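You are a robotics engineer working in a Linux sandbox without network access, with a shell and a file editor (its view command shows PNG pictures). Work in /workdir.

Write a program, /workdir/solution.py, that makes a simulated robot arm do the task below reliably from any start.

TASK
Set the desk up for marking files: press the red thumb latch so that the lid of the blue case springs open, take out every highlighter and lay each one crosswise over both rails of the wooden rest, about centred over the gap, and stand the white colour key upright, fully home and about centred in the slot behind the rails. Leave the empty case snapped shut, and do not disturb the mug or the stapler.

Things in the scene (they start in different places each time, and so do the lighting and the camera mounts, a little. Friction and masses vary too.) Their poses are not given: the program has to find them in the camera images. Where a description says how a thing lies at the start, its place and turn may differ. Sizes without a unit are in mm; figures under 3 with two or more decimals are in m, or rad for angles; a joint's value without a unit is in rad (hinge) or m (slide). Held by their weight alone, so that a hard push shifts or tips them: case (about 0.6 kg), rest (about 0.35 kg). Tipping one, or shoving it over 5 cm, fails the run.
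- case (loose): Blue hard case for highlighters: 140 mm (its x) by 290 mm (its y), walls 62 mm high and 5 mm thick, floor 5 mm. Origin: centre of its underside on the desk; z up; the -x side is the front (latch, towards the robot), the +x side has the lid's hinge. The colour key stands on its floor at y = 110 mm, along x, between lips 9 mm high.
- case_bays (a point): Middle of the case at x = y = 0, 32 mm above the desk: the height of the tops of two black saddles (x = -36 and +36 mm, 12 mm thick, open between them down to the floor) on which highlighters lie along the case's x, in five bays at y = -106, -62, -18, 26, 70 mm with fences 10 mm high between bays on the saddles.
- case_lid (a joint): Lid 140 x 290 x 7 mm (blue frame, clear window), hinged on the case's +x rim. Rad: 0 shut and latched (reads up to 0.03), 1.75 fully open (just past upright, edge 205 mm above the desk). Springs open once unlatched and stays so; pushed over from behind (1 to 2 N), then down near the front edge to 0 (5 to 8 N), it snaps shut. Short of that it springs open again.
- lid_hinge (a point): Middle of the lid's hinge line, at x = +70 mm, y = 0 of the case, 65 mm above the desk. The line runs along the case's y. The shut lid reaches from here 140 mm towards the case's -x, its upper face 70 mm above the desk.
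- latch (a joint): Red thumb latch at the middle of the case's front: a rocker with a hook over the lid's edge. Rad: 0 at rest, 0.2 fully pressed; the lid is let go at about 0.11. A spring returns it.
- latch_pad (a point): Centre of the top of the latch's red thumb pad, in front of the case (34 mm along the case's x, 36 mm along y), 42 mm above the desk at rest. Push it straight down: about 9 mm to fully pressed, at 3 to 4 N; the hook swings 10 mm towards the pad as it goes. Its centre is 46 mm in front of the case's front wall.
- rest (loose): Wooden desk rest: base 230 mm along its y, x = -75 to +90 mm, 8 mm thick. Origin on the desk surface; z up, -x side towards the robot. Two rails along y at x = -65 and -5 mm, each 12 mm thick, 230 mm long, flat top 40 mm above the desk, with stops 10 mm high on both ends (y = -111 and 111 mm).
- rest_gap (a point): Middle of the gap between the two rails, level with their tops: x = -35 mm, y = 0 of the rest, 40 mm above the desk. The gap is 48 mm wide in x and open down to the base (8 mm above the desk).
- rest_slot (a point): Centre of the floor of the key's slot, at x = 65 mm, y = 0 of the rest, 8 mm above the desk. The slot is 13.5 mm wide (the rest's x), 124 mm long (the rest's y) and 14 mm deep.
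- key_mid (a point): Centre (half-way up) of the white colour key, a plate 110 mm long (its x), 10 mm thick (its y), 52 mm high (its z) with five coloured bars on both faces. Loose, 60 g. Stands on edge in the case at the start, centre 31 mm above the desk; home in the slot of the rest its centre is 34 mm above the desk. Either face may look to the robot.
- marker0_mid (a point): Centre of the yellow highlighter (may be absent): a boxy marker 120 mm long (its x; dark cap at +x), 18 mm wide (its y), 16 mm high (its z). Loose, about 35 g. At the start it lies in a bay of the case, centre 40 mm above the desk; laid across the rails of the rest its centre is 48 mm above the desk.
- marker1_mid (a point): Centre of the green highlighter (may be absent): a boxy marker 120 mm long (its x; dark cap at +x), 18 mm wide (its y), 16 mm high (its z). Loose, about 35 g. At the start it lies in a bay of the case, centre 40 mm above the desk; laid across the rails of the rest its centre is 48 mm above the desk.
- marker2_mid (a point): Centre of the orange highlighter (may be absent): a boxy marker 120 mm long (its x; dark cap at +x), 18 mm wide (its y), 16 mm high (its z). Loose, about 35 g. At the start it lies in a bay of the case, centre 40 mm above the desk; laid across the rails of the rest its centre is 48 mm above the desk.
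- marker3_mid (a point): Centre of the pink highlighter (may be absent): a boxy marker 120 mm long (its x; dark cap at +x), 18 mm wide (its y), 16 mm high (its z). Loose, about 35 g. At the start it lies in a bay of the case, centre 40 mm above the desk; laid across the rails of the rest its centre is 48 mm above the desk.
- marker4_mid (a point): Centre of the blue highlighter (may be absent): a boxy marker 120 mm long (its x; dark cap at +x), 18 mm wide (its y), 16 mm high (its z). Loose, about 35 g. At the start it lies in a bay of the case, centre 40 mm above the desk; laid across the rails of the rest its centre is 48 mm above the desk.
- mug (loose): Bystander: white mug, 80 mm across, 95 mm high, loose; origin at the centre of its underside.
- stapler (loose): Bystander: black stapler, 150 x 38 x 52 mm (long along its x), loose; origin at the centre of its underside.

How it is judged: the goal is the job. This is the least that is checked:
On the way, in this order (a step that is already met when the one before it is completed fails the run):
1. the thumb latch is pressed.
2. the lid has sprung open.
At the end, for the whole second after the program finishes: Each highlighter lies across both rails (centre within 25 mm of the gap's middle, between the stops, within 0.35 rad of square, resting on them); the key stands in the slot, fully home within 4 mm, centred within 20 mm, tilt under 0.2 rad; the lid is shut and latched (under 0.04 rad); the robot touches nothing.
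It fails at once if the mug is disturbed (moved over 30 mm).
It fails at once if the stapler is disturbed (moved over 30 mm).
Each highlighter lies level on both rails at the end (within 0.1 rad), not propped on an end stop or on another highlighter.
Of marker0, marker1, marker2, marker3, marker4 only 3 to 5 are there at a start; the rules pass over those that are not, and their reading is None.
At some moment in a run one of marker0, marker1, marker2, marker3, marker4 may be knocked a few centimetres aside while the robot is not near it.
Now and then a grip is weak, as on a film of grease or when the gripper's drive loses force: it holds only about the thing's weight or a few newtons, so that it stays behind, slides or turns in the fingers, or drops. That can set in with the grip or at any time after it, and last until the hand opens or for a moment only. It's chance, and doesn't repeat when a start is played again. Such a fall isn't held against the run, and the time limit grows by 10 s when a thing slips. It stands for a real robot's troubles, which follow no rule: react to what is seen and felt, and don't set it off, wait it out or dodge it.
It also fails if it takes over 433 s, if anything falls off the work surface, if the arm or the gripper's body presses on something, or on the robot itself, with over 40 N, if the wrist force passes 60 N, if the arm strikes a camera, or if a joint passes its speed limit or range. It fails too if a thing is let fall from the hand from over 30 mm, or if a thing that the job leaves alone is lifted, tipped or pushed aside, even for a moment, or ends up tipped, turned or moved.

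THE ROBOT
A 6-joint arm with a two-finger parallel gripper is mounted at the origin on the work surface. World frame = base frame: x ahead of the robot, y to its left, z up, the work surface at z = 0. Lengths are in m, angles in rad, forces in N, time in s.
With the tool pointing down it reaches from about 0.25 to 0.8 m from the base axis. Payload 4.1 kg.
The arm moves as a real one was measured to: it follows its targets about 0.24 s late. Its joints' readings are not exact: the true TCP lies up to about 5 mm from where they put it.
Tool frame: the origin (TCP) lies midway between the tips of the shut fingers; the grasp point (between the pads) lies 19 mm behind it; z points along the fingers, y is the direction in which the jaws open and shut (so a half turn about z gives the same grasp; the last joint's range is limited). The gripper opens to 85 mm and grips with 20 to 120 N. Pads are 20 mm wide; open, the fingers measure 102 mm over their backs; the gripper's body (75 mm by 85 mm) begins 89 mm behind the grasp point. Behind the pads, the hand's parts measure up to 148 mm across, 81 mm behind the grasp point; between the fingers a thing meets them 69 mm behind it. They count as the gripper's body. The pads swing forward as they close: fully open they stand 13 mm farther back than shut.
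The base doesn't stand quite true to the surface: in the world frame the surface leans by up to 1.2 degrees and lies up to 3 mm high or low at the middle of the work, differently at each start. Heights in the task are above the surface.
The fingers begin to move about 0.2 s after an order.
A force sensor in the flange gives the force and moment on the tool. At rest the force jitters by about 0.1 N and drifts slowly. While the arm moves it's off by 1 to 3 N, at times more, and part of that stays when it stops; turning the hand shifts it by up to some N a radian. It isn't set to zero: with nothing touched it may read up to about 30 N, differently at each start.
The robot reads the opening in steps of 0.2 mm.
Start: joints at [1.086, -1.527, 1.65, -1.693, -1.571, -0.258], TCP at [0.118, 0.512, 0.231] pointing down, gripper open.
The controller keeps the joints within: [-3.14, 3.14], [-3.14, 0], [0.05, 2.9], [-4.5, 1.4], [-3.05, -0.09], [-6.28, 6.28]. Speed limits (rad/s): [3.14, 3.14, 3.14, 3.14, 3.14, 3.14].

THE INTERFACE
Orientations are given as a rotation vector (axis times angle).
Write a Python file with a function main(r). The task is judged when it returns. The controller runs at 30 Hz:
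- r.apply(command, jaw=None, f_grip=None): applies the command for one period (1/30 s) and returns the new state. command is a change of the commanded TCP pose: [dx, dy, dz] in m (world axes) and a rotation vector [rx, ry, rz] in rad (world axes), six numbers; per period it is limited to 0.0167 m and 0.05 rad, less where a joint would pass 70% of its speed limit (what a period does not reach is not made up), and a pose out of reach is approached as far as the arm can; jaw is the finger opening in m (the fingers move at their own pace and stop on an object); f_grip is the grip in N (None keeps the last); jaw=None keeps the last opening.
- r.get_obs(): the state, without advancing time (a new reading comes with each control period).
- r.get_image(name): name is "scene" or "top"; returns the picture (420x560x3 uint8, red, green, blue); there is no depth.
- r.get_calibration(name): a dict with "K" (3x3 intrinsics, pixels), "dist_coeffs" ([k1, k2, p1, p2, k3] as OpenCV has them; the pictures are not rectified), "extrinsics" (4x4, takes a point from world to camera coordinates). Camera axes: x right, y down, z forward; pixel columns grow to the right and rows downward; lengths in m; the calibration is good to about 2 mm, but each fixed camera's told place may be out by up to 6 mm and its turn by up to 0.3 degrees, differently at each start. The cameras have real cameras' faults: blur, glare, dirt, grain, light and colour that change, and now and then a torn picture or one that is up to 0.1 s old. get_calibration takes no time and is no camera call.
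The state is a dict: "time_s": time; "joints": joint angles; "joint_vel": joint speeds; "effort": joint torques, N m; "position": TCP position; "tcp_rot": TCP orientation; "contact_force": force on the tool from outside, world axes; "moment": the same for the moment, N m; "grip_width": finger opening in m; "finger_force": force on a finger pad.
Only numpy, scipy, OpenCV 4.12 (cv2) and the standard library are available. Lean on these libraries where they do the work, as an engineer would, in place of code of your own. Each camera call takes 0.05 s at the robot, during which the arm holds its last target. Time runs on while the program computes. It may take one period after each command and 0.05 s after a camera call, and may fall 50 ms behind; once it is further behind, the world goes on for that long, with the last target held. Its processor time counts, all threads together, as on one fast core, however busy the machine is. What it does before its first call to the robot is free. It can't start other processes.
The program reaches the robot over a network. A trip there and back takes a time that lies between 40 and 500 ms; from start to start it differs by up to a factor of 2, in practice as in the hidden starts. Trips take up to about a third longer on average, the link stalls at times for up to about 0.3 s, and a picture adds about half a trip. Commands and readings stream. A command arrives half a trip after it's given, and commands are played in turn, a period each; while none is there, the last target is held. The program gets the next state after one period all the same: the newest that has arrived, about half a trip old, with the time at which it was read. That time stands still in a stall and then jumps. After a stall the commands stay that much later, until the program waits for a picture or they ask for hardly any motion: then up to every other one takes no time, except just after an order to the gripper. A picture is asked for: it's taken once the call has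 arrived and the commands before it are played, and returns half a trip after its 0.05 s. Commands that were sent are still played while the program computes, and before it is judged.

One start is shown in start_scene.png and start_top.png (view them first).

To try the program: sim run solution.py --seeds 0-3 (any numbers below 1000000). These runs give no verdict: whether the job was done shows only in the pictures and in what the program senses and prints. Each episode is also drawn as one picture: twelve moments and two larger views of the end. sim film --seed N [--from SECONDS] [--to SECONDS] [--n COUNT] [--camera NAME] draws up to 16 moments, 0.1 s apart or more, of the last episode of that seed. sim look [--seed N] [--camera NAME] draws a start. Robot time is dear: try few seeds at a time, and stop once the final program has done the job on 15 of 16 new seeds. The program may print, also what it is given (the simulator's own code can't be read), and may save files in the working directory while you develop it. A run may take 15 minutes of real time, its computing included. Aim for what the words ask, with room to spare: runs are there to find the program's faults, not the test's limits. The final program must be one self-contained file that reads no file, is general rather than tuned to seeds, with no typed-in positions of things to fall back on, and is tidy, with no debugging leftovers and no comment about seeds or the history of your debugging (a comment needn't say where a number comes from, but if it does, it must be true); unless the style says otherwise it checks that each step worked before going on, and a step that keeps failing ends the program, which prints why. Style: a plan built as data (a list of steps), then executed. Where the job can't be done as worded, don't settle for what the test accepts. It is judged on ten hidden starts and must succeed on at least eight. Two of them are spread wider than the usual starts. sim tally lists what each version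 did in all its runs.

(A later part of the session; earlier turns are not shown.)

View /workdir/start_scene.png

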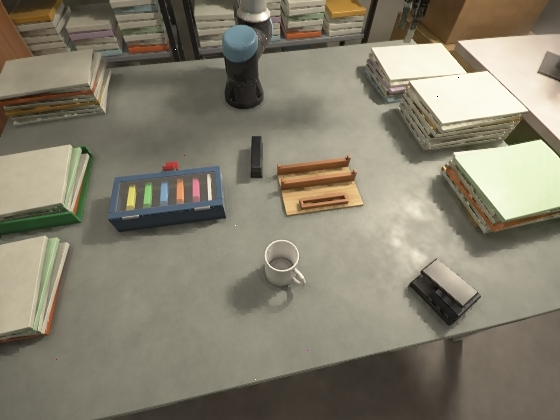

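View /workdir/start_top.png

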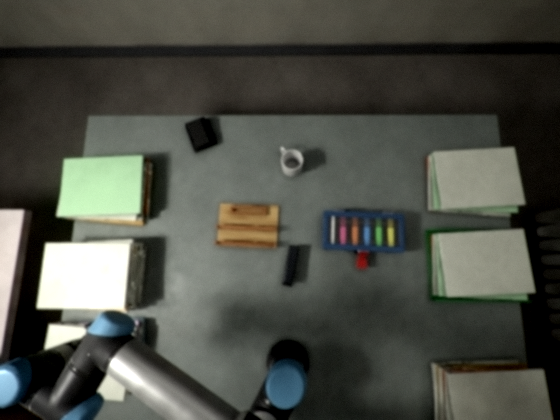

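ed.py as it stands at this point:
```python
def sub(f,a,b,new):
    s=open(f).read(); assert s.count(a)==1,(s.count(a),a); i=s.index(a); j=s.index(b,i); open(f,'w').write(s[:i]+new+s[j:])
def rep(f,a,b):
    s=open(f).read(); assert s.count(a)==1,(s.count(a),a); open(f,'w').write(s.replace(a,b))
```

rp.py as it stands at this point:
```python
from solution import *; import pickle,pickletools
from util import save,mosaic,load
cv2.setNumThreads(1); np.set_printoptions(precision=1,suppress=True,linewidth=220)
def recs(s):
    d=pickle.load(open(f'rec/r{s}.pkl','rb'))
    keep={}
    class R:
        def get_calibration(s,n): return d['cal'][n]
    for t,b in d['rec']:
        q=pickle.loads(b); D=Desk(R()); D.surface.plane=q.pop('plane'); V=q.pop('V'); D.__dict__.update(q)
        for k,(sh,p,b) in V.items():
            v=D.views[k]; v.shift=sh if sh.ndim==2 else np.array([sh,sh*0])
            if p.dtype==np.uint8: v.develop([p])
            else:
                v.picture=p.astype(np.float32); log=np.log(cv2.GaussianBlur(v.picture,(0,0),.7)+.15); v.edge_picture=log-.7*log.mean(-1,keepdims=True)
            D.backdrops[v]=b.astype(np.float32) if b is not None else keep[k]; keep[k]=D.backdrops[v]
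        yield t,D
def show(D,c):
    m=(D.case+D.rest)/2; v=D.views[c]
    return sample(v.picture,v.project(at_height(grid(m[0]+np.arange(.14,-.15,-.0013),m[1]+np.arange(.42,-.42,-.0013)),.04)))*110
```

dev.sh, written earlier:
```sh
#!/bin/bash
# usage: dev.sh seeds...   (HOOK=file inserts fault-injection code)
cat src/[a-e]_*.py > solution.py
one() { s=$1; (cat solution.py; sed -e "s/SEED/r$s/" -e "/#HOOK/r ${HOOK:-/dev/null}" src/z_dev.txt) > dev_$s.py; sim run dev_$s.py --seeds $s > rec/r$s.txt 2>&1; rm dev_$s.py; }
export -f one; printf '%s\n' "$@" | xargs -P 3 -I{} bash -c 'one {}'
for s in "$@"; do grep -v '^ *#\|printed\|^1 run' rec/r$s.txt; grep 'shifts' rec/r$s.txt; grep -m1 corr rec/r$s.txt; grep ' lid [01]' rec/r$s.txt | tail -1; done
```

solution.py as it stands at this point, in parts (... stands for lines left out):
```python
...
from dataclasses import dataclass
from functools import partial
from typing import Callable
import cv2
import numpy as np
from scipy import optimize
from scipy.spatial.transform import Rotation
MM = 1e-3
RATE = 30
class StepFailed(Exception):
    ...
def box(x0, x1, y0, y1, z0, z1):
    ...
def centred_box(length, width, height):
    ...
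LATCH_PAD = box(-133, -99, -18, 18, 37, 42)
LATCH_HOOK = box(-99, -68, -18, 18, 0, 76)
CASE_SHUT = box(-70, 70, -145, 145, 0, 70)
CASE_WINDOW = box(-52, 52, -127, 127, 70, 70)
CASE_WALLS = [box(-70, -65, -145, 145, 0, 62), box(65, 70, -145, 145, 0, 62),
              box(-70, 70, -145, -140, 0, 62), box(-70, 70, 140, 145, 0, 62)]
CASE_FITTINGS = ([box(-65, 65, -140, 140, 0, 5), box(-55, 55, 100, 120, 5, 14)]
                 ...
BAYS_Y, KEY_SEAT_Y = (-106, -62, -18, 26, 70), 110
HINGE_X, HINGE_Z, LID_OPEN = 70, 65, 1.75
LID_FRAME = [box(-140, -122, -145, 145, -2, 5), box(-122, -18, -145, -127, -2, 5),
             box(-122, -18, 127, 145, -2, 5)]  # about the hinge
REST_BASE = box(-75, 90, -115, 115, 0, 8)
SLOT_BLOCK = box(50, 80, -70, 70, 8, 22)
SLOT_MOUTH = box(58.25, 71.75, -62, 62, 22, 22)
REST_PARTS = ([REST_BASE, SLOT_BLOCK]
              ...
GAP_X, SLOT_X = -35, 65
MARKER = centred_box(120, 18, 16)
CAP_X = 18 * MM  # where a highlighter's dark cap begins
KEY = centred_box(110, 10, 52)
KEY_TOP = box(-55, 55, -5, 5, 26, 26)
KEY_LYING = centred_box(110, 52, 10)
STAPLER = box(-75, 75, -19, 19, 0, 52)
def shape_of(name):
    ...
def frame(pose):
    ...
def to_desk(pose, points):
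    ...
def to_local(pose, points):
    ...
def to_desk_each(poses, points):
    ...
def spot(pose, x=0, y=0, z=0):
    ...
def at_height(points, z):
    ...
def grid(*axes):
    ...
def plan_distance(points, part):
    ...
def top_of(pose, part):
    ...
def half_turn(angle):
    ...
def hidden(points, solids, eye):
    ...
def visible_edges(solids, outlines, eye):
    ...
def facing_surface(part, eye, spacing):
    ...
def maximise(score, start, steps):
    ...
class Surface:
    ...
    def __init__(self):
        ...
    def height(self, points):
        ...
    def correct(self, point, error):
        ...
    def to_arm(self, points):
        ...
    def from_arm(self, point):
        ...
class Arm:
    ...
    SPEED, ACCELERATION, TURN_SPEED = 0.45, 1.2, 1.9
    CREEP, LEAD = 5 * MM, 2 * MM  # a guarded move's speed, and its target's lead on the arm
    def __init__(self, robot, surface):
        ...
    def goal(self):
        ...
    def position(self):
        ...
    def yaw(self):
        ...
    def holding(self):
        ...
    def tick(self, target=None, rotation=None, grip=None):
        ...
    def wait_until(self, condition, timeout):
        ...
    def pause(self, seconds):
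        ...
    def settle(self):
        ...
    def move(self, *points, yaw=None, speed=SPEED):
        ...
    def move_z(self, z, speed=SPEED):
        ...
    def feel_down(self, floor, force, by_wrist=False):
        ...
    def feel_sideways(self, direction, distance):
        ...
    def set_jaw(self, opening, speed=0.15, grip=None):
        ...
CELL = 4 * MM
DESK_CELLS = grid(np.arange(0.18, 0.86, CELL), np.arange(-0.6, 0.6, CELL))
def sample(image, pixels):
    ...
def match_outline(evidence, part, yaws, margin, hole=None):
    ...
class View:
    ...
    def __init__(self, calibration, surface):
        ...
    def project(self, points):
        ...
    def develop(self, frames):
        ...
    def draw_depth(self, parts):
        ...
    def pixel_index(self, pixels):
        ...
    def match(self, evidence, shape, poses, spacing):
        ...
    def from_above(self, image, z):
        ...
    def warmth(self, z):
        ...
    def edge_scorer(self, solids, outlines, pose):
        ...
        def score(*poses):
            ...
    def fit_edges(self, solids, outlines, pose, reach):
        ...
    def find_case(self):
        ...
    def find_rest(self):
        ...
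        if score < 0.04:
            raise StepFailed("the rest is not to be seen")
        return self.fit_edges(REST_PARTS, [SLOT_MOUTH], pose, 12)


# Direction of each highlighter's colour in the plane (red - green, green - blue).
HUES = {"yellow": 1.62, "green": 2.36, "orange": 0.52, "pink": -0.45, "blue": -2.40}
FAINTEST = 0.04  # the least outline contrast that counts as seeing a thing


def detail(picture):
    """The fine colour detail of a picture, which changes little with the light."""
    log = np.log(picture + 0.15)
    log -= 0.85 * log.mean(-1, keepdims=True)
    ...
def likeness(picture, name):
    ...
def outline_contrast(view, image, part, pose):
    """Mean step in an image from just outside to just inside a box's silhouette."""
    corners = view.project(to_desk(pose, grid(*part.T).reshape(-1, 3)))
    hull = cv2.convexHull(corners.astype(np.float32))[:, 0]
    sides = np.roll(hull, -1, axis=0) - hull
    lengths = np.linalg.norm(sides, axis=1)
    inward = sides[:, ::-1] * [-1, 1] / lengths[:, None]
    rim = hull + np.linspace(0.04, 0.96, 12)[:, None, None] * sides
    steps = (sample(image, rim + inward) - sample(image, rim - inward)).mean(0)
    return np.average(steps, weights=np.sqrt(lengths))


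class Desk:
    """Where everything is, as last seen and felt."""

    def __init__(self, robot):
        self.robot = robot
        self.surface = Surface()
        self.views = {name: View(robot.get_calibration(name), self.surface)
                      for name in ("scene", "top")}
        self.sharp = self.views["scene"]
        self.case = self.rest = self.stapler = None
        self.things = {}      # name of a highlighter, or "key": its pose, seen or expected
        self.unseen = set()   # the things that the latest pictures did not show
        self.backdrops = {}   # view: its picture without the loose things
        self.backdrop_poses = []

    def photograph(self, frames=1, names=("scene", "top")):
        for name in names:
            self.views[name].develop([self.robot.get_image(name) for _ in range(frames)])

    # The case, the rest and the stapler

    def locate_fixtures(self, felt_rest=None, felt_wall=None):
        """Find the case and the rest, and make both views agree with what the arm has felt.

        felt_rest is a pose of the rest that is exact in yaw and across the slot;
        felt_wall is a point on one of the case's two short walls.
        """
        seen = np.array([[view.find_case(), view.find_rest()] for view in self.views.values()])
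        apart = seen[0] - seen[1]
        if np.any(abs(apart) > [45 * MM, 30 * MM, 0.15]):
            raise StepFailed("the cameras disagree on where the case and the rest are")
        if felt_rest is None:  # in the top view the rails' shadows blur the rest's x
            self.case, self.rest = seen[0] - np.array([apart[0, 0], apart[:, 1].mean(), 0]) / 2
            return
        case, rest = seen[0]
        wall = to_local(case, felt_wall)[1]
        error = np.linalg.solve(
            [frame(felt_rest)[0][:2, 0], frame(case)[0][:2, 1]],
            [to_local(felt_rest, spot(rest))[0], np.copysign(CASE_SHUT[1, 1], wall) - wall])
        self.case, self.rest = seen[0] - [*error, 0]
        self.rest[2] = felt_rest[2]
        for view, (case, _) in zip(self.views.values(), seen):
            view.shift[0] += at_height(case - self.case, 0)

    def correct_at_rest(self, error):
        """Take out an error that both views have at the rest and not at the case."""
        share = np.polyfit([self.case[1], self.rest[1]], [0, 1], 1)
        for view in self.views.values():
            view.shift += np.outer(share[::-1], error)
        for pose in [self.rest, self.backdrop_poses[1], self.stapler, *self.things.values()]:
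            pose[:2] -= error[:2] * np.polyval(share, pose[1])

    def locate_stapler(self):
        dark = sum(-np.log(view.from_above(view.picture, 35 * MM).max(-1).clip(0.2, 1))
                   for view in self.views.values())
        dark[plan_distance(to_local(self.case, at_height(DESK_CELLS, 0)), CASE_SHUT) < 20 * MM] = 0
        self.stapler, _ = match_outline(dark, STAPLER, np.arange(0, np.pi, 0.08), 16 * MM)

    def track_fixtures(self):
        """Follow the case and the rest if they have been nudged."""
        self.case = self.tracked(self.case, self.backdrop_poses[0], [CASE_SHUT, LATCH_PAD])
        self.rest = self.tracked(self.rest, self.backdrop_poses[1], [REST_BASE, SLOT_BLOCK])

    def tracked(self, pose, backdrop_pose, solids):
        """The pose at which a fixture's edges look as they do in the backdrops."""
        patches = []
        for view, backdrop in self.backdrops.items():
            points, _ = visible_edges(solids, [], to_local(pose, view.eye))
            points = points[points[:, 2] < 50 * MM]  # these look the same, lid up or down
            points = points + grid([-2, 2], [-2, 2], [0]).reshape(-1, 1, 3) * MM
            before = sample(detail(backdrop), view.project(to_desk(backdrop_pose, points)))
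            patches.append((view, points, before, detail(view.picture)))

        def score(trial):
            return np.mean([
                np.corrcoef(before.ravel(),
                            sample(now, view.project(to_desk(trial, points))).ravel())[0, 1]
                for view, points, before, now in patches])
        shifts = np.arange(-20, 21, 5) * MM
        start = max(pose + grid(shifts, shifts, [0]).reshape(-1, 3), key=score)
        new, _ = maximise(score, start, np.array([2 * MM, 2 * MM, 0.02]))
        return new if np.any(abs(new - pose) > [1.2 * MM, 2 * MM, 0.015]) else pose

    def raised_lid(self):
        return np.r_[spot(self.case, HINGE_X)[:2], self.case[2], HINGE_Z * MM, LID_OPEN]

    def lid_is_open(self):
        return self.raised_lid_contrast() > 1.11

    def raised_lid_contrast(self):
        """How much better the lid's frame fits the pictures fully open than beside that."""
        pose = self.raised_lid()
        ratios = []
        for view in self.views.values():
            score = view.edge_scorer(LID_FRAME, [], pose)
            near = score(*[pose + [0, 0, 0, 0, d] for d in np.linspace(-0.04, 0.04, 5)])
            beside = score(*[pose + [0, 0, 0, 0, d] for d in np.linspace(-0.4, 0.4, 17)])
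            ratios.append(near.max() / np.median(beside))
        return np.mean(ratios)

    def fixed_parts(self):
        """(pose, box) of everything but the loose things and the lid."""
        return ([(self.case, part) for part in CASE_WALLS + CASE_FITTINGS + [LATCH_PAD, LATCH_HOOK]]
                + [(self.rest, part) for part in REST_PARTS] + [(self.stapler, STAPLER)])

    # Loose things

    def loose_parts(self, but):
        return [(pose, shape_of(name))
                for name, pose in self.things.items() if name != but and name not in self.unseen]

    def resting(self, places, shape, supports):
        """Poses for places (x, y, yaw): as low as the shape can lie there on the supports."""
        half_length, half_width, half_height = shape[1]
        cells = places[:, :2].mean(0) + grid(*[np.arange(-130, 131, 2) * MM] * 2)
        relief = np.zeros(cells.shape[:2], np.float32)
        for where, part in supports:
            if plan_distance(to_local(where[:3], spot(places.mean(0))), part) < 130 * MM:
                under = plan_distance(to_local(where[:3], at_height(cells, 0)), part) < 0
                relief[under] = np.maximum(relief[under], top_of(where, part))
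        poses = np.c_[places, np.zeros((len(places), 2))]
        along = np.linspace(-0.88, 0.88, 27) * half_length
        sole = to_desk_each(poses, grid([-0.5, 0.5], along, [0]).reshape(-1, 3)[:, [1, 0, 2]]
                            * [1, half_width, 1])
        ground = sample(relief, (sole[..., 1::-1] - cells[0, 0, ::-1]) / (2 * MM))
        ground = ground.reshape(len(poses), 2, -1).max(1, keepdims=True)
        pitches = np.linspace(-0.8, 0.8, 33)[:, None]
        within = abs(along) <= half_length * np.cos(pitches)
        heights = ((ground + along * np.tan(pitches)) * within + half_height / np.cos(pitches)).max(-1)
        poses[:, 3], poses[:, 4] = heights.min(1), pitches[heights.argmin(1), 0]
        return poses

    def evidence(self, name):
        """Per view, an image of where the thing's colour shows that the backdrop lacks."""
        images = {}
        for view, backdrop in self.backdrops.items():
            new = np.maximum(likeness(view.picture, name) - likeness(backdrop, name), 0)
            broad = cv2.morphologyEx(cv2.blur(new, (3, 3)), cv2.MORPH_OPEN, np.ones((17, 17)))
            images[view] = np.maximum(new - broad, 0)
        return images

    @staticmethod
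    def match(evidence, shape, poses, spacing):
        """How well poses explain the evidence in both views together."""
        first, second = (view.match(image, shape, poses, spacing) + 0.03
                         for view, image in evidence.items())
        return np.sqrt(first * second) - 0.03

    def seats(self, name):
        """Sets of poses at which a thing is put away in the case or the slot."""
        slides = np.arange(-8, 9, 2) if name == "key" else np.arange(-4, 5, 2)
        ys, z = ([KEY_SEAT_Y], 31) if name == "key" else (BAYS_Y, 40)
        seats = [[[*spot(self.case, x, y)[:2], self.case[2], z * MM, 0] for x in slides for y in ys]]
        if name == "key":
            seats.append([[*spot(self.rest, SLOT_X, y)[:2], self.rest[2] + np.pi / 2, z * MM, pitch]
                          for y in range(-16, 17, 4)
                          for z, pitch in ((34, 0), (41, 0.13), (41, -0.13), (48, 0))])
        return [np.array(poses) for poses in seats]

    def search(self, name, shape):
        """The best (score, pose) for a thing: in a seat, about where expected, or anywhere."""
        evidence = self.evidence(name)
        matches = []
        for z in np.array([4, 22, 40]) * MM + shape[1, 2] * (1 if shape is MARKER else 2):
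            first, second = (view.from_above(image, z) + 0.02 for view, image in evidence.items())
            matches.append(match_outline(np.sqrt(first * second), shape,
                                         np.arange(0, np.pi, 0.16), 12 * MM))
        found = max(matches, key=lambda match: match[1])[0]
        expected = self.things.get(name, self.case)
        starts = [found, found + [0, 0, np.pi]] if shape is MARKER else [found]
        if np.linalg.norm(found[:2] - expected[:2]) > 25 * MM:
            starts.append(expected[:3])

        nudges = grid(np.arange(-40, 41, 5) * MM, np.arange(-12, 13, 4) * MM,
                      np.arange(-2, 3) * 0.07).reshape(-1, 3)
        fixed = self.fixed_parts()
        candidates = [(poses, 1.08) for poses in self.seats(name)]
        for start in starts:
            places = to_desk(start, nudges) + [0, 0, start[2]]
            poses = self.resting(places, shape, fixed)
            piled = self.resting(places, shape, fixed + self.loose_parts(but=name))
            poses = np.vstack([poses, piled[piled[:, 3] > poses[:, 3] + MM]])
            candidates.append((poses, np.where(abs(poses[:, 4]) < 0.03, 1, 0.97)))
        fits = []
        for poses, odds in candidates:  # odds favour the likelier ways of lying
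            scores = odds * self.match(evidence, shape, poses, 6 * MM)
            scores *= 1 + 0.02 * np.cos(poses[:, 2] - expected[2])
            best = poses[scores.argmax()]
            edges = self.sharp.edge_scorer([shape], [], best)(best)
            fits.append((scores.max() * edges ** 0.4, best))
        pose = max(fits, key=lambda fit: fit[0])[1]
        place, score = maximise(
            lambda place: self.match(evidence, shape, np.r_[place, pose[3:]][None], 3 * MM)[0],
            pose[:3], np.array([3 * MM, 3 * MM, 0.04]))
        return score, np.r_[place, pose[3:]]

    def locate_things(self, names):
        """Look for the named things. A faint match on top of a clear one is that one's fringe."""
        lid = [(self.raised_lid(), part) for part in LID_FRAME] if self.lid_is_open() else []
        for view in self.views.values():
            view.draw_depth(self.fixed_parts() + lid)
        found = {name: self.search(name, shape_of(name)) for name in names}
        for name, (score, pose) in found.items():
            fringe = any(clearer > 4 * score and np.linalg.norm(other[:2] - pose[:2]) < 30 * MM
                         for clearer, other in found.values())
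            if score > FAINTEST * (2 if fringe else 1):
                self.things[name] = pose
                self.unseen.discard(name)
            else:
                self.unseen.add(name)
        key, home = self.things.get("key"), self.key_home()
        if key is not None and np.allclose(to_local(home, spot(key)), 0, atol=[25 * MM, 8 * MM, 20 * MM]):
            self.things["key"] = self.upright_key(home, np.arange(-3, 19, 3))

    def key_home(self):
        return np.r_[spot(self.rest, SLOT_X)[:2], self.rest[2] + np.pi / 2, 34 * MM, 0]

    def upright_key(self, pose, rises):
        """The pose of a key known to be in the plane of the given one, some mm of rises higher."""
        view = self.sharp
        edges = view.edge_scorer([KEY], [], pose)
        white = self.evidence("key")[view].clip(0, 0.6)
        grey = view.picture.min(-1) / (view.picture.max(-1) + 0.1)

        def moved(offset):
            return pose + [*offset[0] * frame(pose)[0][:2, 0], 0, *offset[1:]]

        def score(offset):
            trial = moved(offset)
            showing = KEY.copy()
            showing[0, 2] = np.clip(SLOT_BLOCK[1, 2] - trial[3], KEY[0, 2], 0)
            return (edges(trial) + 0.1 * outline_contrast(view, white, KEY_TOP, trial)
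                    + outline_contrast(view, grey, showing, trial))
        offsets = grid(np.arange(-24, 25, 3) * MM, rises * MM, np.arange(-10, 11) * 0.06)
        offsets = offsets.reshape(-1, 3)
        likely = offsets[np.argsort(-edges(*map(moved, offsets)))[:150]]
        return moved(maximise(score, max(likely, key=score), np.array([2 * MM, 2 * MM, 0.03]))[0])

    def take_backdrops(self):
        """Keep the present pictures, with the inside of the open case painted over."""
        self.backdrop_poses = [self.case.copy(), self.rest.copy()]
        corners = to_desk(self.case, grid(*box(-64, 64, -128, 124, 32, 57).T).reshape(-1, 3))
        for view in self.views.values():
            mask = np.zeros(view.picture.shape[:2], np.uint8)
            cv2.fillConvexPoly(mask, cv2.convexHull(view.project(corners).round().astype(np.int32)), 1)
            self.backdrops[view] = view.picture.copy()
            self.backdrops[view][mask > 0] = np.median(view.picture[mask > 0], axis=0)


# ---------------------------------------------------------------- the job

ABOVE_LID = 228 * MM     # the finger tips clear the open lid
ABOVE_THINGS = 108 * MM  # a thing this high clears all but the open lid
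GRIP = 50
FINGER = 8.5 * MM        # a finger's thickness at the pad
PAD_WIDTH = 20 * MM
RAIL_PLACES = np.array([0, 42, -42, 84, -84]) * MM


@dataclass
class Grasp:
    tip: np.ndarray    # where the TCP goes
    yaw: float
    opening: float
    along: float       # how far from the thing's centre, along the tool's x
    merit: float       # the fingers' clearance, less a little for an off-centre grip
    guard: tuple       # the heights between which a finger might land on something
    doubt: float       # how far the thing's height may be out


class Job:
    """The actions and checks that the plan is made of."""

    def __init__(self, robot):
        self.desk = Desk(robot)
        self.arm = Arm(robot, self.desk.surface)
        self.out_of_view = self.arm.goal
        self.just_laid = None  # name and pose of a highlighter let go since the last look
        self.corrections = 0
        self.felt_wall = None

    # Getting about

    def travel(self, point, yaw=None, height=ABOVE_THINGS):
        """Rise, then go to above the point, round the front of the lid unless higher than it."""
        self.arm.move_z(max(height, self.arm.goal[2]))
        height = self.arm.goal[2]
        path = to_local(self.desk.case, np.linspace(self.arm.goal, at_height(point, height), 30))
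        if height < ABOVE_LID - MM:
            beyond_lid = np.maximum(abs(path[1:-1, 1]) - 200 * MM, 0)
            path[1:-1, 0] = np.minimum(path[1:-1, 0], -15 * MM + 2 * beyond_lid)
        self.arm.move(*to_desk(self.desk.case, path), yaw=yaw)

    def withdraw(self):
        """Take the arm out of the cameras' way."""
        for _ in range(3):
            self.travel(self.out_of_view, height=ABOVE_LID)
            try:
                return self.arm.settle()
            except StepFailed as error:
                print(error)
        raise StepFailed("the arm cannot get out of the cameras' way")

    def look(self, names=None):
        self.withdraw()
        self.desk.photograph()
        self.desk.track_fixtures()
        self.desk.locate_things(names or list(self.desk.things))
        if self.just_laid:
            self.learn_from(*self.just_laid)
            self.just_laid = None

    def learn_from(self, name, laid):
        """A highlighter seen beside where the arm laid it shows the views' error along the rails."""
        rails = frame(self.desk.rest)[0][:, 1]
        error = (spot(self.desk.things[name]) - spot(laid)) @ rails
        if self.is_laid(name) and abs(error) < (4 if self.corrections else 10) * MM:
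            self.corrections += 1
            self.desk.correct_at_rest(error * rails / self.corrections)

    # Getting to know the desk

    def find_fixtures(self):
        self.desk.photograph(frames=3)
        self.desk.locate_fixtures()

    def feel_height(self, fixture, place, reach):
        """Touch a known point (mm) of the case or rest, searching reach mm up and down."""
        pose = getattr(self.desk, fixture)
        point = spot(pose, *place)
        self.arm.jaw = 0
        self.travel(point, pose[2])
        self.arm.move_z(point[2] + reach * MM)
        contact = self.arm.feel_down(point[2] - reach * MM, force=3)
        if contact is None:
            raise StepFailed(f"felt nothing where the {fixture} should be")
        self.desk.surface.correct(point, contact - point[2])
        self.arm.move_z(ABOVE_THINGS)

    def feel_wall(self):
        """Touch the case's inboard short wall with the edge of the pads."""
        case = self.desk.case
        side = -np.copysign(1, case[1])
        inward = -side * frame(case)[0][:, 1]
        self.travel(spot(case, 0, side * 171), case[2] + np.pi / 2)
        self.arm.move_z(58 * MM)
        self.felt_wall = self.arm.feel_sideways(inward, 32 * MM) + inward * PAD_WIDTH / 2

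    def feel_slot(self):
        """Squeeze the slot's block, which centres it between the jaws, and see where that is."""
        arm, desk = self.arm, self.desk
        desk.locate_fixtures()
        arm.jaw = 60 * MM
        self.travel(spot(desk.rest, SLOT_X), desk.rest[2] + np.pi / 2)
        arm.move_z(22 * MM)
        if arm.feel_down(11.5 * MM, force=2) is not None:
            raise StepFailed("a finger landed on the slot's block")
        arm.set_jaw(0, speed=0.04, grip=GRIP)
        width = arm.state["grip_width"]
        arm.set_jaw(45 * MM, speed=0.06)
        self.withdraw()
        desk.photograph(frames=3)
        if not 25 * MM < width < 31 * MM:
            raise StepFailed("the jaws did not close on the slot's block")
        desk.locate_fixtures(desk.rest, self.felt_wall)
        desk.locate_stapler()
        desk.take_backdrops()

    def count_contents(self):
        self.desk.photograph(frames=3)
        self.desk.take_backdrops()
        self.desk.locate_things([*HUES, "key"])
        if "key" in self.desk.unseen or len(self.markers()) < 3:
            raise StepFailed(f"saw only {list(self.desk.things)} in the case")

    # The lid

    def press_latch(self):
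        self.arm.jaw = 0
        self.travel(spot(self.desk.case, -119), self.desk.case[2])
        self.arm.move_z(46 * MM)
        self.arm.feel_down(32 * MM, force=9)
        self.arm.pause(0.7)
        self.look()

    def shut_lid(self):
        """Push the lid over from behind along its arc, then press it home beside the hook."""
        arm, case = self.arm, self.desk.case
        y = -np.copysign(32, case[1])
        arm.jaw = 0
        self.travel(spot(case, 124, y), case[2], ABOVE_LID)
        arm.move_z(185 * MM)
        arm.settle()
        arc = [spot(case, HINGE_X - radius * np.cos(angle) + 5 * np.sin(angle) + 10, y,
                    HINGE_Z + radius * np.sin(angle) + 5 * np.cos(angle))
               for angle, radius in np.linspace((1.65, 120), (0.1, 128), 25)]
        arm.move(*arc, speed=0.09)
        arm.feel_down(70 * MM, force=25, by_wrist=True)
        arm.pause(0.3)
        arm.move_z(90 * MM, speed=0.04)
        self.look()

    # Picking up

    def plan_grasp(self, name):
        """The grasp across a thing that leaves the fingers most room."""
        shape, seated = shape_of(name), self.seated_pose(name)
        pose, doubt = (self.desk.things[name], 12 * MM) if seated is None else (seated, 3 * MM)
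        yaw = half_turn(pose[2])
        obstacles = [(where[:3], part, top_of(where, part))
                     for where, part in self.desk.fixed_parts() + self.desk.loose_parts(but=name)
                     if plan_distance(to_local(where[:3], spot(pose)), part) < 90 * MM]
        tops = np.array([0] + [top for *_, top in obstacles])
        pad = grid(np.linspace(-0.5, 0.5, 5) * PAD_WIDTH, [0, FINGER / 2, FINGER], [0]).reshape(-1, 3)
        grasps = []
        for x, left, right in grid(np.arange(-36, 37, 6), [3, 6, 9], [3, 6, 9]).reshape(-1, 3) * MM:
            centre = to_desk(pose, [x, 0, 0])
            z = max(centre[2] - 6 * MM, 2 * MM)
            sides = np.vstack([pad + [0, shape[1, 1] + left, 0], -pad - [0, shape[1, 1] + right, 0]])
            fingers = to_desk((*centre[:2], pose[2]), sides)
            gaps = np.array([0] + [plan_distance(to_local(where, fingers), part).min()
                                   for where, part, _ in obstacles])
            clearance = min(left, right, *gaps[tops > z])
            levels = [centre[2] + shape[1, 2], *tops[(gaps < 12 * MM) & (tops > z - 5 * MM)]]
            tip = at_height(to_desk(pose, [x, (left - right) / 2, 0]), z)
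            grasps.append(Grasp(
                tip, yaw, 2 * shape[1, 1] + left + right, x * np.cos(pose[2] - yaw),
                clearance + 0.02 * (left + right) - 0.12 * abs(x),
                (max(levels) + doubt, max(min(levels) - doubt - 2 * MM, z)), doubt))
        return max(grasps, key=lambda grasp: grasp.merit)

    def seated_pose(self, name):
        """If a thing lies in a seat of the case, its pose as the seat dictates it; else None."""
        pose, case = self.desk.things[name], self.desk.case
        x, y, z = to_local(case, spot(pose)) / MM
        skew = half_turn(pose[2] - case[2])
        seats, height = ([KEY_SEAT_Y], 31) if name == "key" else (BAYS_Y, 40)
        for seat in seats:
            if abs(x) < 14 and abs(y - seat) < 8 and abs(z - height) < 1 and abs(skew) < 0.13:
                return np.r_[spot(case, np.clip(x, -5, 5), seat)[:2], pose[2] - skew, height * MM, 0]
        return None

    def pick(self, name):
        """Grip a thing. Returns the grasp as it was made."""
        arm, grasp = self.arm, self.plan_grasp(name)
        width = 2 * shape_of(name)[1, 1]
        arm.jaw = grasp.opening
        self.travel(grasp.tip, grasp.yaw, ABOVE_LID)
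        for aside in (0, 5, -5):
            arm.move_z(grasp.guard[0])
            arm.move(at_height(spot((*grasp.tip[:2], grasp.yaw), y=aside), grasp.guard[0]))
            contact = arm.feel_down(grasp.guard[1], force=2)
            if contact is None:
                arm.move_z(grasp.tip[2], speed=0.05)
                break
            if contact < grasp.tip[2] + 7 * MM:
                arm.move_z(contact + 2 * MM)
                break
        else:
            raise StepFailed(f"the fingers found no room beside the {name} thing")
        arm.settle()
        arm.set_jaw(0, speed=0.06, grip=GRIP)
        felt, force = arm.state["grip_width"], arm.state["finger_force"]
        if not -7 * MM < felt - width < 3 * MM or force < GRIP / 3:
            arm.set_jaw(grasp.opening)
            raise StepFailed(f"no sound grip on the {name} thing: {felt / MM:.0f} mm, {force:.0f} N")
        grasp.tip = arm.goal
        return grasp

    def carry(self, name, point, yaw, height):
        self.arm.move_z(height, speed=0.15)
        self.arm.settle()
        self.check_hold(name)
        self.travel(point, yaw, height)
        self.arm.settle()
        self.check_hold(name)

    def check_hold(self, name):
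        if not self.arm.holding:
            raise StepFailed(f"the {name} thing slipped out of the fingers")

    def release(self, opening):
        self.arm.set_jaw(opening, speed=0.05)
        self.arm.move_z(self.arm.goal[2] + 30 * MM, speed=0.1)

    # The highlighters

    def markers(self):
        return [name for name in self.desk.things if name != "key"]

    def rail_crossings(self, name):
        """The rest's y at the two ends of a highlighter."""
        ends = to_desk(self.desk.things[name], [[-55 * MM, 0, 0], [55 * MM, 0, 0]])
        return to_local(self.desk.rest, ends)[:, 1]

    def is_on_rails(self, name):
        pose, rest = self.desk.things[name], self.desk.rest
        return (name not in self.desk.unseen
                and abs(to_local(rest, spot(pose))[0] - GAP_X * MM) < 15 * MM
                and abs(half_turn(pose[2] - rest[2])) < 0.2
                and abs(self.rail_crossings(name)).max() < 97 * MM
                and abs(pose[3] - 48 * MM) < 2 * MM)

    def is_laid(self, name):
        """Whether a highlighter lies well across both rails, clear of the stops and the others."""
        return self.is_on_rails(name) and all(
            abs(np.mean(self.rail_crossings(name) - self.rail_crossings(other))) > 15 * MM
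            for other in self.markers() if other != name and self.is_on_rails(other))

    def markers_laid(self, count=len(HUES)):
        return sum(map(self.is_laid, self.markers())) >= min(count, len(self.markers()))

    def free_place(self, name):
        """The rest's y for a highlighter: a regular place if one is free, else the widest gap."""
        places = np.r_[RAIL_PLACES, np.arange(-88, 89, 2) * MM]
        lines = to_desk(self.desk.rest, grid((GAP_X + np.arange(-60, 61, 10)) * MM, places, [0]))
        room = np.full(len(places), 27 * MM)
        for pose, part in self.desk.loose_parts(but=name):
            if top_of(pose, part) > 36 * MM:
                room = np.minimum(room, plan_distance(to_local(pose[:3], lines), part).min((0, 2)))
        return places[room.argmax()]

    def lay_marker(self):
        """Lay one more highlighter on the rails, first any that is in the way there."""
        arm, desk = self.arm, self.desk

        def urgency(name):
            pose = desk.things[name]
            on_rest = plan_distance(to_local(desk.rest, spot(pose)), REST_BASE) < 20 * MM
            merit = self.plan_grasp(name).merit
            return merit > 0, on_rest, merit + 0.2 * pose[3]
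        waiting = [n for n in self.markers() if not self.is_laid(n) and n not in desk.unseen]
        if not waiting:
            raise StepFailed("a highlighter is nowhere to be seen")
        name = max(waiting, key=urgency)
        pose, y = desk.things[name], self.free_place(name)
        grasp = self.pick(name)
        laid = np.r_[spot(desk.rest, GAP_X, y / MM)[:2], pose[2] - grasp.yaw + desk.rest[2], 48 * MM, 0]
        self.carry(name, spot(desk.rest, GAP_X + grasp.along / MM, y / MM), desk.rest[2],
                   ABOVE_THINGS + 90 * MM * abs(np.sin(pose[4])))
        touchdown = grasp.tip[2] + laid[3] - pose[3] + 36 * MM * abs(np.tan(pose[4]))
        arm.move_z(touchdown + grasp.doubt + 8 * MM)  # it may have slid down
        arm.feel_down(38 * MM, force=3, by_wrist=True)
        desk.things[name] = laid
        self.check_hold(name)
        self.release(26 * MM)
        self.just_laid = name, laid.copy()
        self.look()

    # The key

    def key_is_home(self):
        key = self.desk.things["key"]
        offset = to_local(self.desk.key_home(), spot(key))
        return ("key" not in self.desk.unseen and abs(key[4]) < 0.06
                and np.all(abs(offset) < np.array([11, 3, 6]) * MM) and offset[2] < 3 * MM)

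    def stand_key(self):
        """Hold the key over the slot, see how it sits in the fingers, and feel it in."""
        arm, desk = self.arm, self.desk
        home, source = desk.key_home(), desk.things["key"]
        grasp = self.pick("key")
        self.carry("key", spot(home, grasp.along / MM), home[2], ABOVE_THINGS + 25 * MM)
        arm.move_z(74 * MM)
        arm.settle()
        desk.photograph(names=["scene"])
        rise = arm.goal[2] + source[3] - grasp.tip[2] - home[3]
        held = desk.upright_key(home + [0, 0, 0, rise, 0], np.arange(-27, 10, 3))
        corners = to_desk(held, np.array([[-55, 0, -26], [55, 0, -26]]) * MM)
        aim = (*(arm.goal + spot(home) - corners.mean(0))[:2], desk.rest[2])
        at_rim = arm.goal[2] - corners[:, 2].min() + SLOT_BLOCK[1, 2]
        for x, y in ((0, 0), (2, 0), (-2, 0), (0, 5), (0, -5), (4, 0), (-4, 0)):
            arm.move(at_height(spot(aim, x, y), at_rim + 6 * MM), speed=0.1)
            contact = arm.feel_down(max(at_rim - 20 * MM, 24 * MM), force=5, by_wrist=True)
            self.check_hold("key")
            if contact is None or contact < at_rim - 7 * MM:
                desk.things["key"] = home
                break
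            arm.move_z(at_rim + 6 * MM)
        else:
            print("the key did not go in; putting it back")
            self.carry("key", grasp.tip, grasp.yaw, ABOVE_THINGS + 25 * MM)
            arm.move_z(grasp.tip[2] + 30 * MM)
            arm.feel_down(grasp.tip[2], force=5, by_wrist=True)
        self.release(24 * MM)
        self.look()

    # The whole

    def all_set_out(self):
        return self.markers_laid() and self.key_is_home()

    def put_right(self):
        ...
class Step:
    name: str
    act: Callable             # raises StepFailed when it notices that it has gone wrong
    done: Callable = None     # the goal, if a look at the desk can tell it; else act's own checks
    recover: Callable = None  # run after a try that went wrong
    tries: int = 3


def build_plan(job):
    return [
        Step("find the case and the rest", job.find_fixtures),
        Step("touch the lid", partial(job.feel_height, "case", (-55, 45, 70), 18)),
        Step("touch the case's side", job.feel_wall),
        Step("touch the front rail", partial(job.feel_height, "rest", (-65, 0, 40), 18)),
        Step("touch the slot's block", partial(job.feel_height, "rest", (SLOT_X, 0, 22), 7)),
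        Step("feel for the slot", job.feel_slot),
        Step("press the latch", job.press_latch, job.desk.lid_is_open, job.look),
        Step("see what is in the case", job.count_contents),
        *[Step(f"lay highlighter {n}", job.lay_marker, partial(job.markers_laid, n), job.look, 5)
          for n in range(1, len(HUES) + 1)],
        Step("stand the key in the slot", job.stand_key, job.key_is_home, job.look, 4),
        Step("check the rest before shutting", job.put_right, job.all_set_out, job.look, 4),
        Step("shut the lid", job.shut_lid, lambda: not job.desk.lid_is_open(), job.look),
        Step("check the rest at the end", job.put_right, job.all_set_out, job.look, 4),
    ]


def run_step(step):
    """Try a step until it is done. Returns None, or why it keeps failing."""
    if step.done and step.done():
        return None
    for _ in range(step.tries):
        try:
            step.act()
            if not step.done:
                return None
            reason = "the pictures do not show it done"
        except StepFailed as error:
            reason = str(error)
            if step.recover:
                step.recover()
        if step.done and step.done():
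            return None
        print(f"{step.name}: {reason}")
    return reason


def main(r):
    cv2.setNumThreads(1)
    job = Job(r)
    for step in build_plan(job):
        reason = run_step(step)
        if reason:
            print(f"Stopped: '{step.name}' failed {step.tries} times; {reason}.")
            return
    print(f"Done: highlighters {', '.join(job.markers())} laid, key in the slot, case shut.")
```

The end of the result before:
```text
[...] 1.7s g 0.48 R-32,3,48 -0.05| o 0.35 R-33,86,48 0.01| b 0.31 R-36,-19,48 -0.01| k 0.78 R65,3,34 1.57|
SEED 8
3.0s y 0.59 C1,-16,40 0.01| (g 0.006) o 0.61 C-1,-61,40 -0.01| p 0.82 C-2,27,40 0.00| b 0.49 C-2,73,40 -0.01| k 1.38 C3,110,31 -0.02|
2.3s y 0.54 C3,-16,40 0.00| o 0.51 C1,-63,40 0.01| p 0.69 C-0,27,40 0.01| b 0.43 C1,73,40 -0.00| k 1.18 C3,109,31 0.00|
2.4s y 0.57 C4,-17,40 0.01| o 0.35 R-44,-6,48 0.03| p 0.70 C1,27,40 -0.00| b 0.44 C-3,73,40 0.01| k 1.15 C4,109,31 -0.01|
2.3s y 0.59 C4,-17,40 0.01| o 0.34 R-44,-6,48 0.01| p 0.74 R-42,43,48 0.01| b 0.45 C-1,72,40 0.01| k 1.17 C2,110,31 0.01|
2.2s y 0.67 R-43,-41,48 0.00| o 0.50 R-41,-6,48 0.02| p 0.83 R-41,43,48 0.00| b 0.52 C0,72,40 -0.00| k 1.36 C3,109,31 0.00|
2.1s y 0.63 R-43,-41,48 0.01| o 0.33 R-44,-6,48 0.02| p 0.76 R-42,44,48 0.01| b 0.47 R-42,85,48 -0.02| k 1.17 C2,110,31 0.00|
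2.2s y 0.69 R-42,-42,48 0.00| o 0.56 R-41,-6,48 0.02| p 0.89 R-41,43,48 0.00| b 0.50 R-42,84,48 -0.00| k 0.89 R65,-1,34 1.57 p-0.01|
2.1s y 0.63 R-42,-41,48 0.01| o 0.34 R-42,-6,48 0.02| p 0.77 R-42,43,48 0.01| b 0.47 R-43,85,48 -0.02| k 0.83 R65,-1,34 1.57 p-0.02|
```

```bash
cd /workdir; python3 - <<'E'
from ed import *
G='src/a_geom.py';A='src/b_arm.py'; D='src/d_desk.py'; V='src/c_view.py'; J='src/e_job.py'; Z='src/z_dev.txt'
sub(D,"    def locate_things","        key, home =",'''    def search_all(self, names):
        lid = [(self.raised_lid(), part) for part in LID_FRAME] if self.lid_is_open() else []
        for view in self.views.values():
            view.draw_depth(self.fixed_parts() + lid)
        return {name: self.search(name, shape_of(name)) for name in names}

    def take_stock(self):
        """Find what the case holds. Of two colours seen at one place, the fainter is a fringe."""
        found = self.search_all([*HUES, "key"])
        self.things = {
            name: pose for name, (score, pose) in found.items()
            if score > FAINTEST and not any(
                clearer > 2 * score and abs(to_local(other, spot(pose))[1]) < 13 * MM
                for clearer, other in found.values())}

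    def locate_things(self):
        self.unseen.clear()
        for name, (score, pose) in self.search_all(list(self.things)).items():
            if score > FAINTEST:
                self.things[name] = pose
            else:
                self.unseen.add(name)
''')
rep(D,"FAINTEST = 0.04  # the least outline contrast that","FAINTEST = 0.045  # the least match that")
rep(J,"def look(self, names=None)","def look(self)")
rep(J,"locate_things(names or list(self.desk.things))","locate_things()")
sub(J,'        self.desk.locate_things([*HUES','            raise StepFailed(f"saw','''        self.desk.take_stock()
        if "key" not in self.desk.things or len(self.markers()) < 3:
''')
rep(J,"    def learn_from",'''    def recover(self):
        """Put back whatever is still in the hand, and look again."""
        self.arm.move_z(self.arm.position[2] + 5 * MM)
        self.arm.pause(0.6)
        if self.arm.holding:
            grasp = self.grasp
            self.travel(grasp.tip, grasp.yaw, KEY_CARRY)
            self.arm.move_z(grasp.guard[0] + 30 * MM)
            self.arm.feel_down(grasp.tip[2], force=5, by_wrist=True)
            self.release(grasp.opening)
        self.look()

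    def learn_from''')
rep(J,"GRIP = 50","KEY_CARRY = ABOVE_THINGS + 25 * MM\nGRIP = 50")
rep(J,"        self.felt_wall = None\n","        self.felt_wall = None\n        self.grasp = None      # the latest grasp made\n        self.handled = set()   # the things that the fingers have felt\n")
rep(J,"        if not -7 * MM < felt","""        if arm.holding:
            self.handled.add(name)
        elif (name not in self.handled and name != "key" and len(self.markers()) > 3
              and self.seated_pose(name) is not None):
            del self.desk.things[name]  # the bay is empty: it was only a glint
        if not -7 * MM < felt""")
rep(J,"        grasp.tip = arm.goal\n","        grasp.tip, self.grasp = arm.goal, grasp\n")
sub(J,"        arm.move_z(touchdown +","        arm.feel_down(38","""        arm.move_z(max(touchdown + grasp.doubt + 8 * MM, 57 * MM))  # it may slide or drop meanwhile
""")
sub(J,"    def stand_key","    # The whole",'''    def see_held_key(self, above_tip):
        """The two bottom corners of the key in the hand, whose centre should be so far above the TCP."""
        self.arm.settle()
        self.desk.photograph(names=["scene"])
        x, y, z = spot((*self.arm.goal[:2], self.arm.yaw, self.arm.goal[2]), -self.grasp.along / MM)
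        held = self.desk.upright_key(np.array([x, y, self.arm.yaw, z + above_tip, 0]),
                                     np.arange(-27, 10, 3))
        self.arm.tick()
        self.check_hold("key")
        return np.array([spot(held, end, 0, -26) for end in (-55, 55)])

    def stand_key(self):
        """Hold the key over the slot, see how it sits in the fingers, and feel it in."""
        arm, desk = self.arm, self.desk
        home, rim = desk.key_home(), SLOT_BLOCK[1, 2]
        grasp = self.pick("key")
        above_tip = desk.things["key"][3] - grasp.tip[2]
        bottom = home[3] - above_tip
        self.carry("key", spot(home, grasp.along / MM), home[2], KEY_CARRY)
        arm.move_z(75 * MM)
        corners = self.see_held_key(above_tip)
        for across in (0, 2, -2, 4, -4):
            aim = arm.goal + spot(home, y=across) - corners.mean(0)
            arm.move(at_height(aim, arm.goal[2]))
            contact = arm.feel_down(max(bottom - 4 * MM, rim + 2 * MM), force=5, by_wrist=True)
            self.check_hold("key")
            if contact is None or contact < bottom + 4 * MM:
                break
            arm.move_z(contact + 3 * MM)
            corners = self.see_held_key(above_tip)
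            if corners[:, 2].min() < rim - 4 * MM:  # it has slid or turned, and is in all the same
                break
        else:
            raise StepFailed("the key does not go into the slot")
        desk.things["key"] = home
        self.release(24 * MM)
        self.look()

''')
s=open(J).read(); i=s.index("def build_plan"); open(J,'w').write(s[:i]+s[i:].replace("job.look","job.recover"))
sub(J,"def run_step",'    print(f"Done','''def run_step(step):
    """Try a step until it is done; raises StepFailed if it keeps failing."""
    if step.done and step.done():
        return
    for _ in range(step.tries):
        try:
            step.act()
            if not step.done or step.done():
                return
            print(f"{step.name}: the pictures do not show it done")
        except StepFailed as error:
            print(f"{step.name}: {error}")
            if step.recover:
                step.recover()
                if step.done():
                    return
    raise StepFailed(f"it failed {step.tries} times, for the reasons above")


def main(r):
    cv2.setNumThreads(1)
    job = Job(r)
    for step in build_plan(job):
        try:
            run_step(step)
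        except StepFailed as error:
            print(f"Stopped at '{step.name}': {error}.")
            return
''')
rep(Z,"lambda s,v,n:sc","lambda s,v,n,sh:sc")
rep(Z,"def loc(D,v,names):\n        out=[]","def loc(D,v,tag=''):\n        out=[]; names=list(sc)")
sub(Z,"        rb=D.robot","    wrap(Desk,'correct","""        sc.clear(); keep(D,tag,tag=='s' or not rec)
    def keep(D,tag,back=False): rec.append((tag+T(),pickle.dumps({**{k:v for k,v in D.__dict__.items() if k not in('robot','views','sharp','surface','backdrops')},'plane':D.surface.plane,'V':{k:(v.shift,v.raw,D.backdrops[v].astype(np.float16) if back else None) for k,v in D.views.items()}})))
    wrap(View,'develop',lambda s,v,f:setattr(s,'raw',np.median(f,0).astype(np.uint8)))
    wrap(Desk,'locate_things',loc); wrap(Desk,'take_stock',lambda s,v:loc(s,v,'s'))
    def held(s,v,a): print('# held',(to_local(s.desk.rest,v)*1e3).ravel(),'exp z %.1f'%((s.arm.goal[2]+a)*1e3-26)); keep(s.desk,'h')
    wrap(Job,'see_held_key',held)
""")
E
cat src/[a-e]_*.py > solution.py
python3 - <<'E'
from rp import *
# what would an absent blue / other colour score inside the case?
for s in (0,1,7,8,10,15,'11x'):
    t,D=list(recs(s))[-3]; D.search_all([]); out=[]
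    for n in HUES:
        ev=D.evidence(n); out.append('%s %.3f'%(n[0],D.match(ev,MARKER,D.seats(n)[0],.003).max()))
    print(s,*out)
E
sed -i 's/rng.choice(\[.*\])/rng.choice([rng.integers(25,45),rng.integers(60,85),rng.integers(70,90)])/' hook_drop.txt; HOOK=hook_drop.txt ./dev.sh 7 11 22
```

```text
0 y 0.000 g 0.000 o 0.000 p 0.001 b 0.035
1 y 0.000 g 0.000 o 0.000 p 0.001 b 0.021
7 y 0.000 g 0.000 o 0.000 p 0.000 b 0.023
8 y 0.000 g 0.000 o 0.000 p 0.000 b 0.015
10 y 0.000 g 0.000 o 0.000 p 0.000 b 0.033
15 y 0.000 g 0.000 o 0.000 p 0.000 b 0.033
11x y 0.000 g 0.000 o 0.000 p 0.001 b 0.023
seed 7: ran (297.24 s, 18.26 s of it while the program computed)
  peaks (forces smoothed over 0.04 s; joint_speed as a share of its limit): {'wrist_N': 21.42, 'joint_speed': 0.56}
    INJECT drop 91
    lay highlighter 1: the green thing slipped out of the fingers
    INJECT drop 158
    lay highlighter 2: the blue thing slipped out of the fingers
    Done: highlighters green, orange, blue laid, key in the slot, case shut.
seed 7 drawn, picture: /workdir/pics/film_42_7.png
    # shifts [array([-3.8,  0.1,  0. ]), array([ 2.9, -7.5,  0. ])] [ 476.4 -280.3 -113.5] [494.6 163.8 126.7]
    # corr 2.2
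    # 293 lid 0.96 g 0.53 R-33,2,48 -0.02| o 0.32 R-34,44,48 0.03| b 0.31 R-36,-42,48 -0.02| k 0.77 R65,3,34 1.57| C[-1.5 -0.9 -4.1]
seed 11: ran (236.89 s, 16.88 s of it while the program computed)
  peaks (forces smoothed over 0.04 s; joint_speed as a share of its limit): {'wrist_N': 25.16, 'joint_speed': 0.57}
    INJECT drop 111
    lay highlighter 2: the blue thing slipped out of the fingers
    Done: highlighters yellow, orange, blue laid, key in the slot, case shut.
seed 11 drawn, picture: /workdir/pics/film_43_11.png
    # shifts [array([-3.5, -6.9,  0. ]), array([-8.2, -5.3,  0. ])] [ 462.3  278.6 -185.4] [ 459.5 -136.7 -145.4]
    # corr 1.0
    # 233 lid 0.92 y 0.27 R-34,0,48 -0.02| o 0.26 R-37,-41,48 0.00| b 0.23 R-40,43,48 0.02| k 0.58 R65,-1,34 1.57 p-0.02|
seed 22: ran (223.87 s, 14.97 s of it while the program computed)
  peaks (forces smoothed over 0.04 s; joint_speed as a share of its limit): {'wrist_N': 21.93, 'joint_speed': 0.54}
    Done: highlighters yellow, orange, blue laid, key in the slot, case shut.
seed 22 drawn, picture: /workdir/pics/film_44_22.png
    # shifts [array([-1.5, -0.2,  0. ]), array([ 0.3, -6.7,  0. ])] [ 526.9 -103.4   60.8] [520.4 289.1 133.4]
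    # corr 0.2
    # 220 lid 0.89 y 0.53 R-33,0,48 -0.01| o 0.29 R-32,43,48 0.02| b 0.31 R-33,-42,48 -0.03| k 1.14 R65,-2,37 1.57 p0.01|
```

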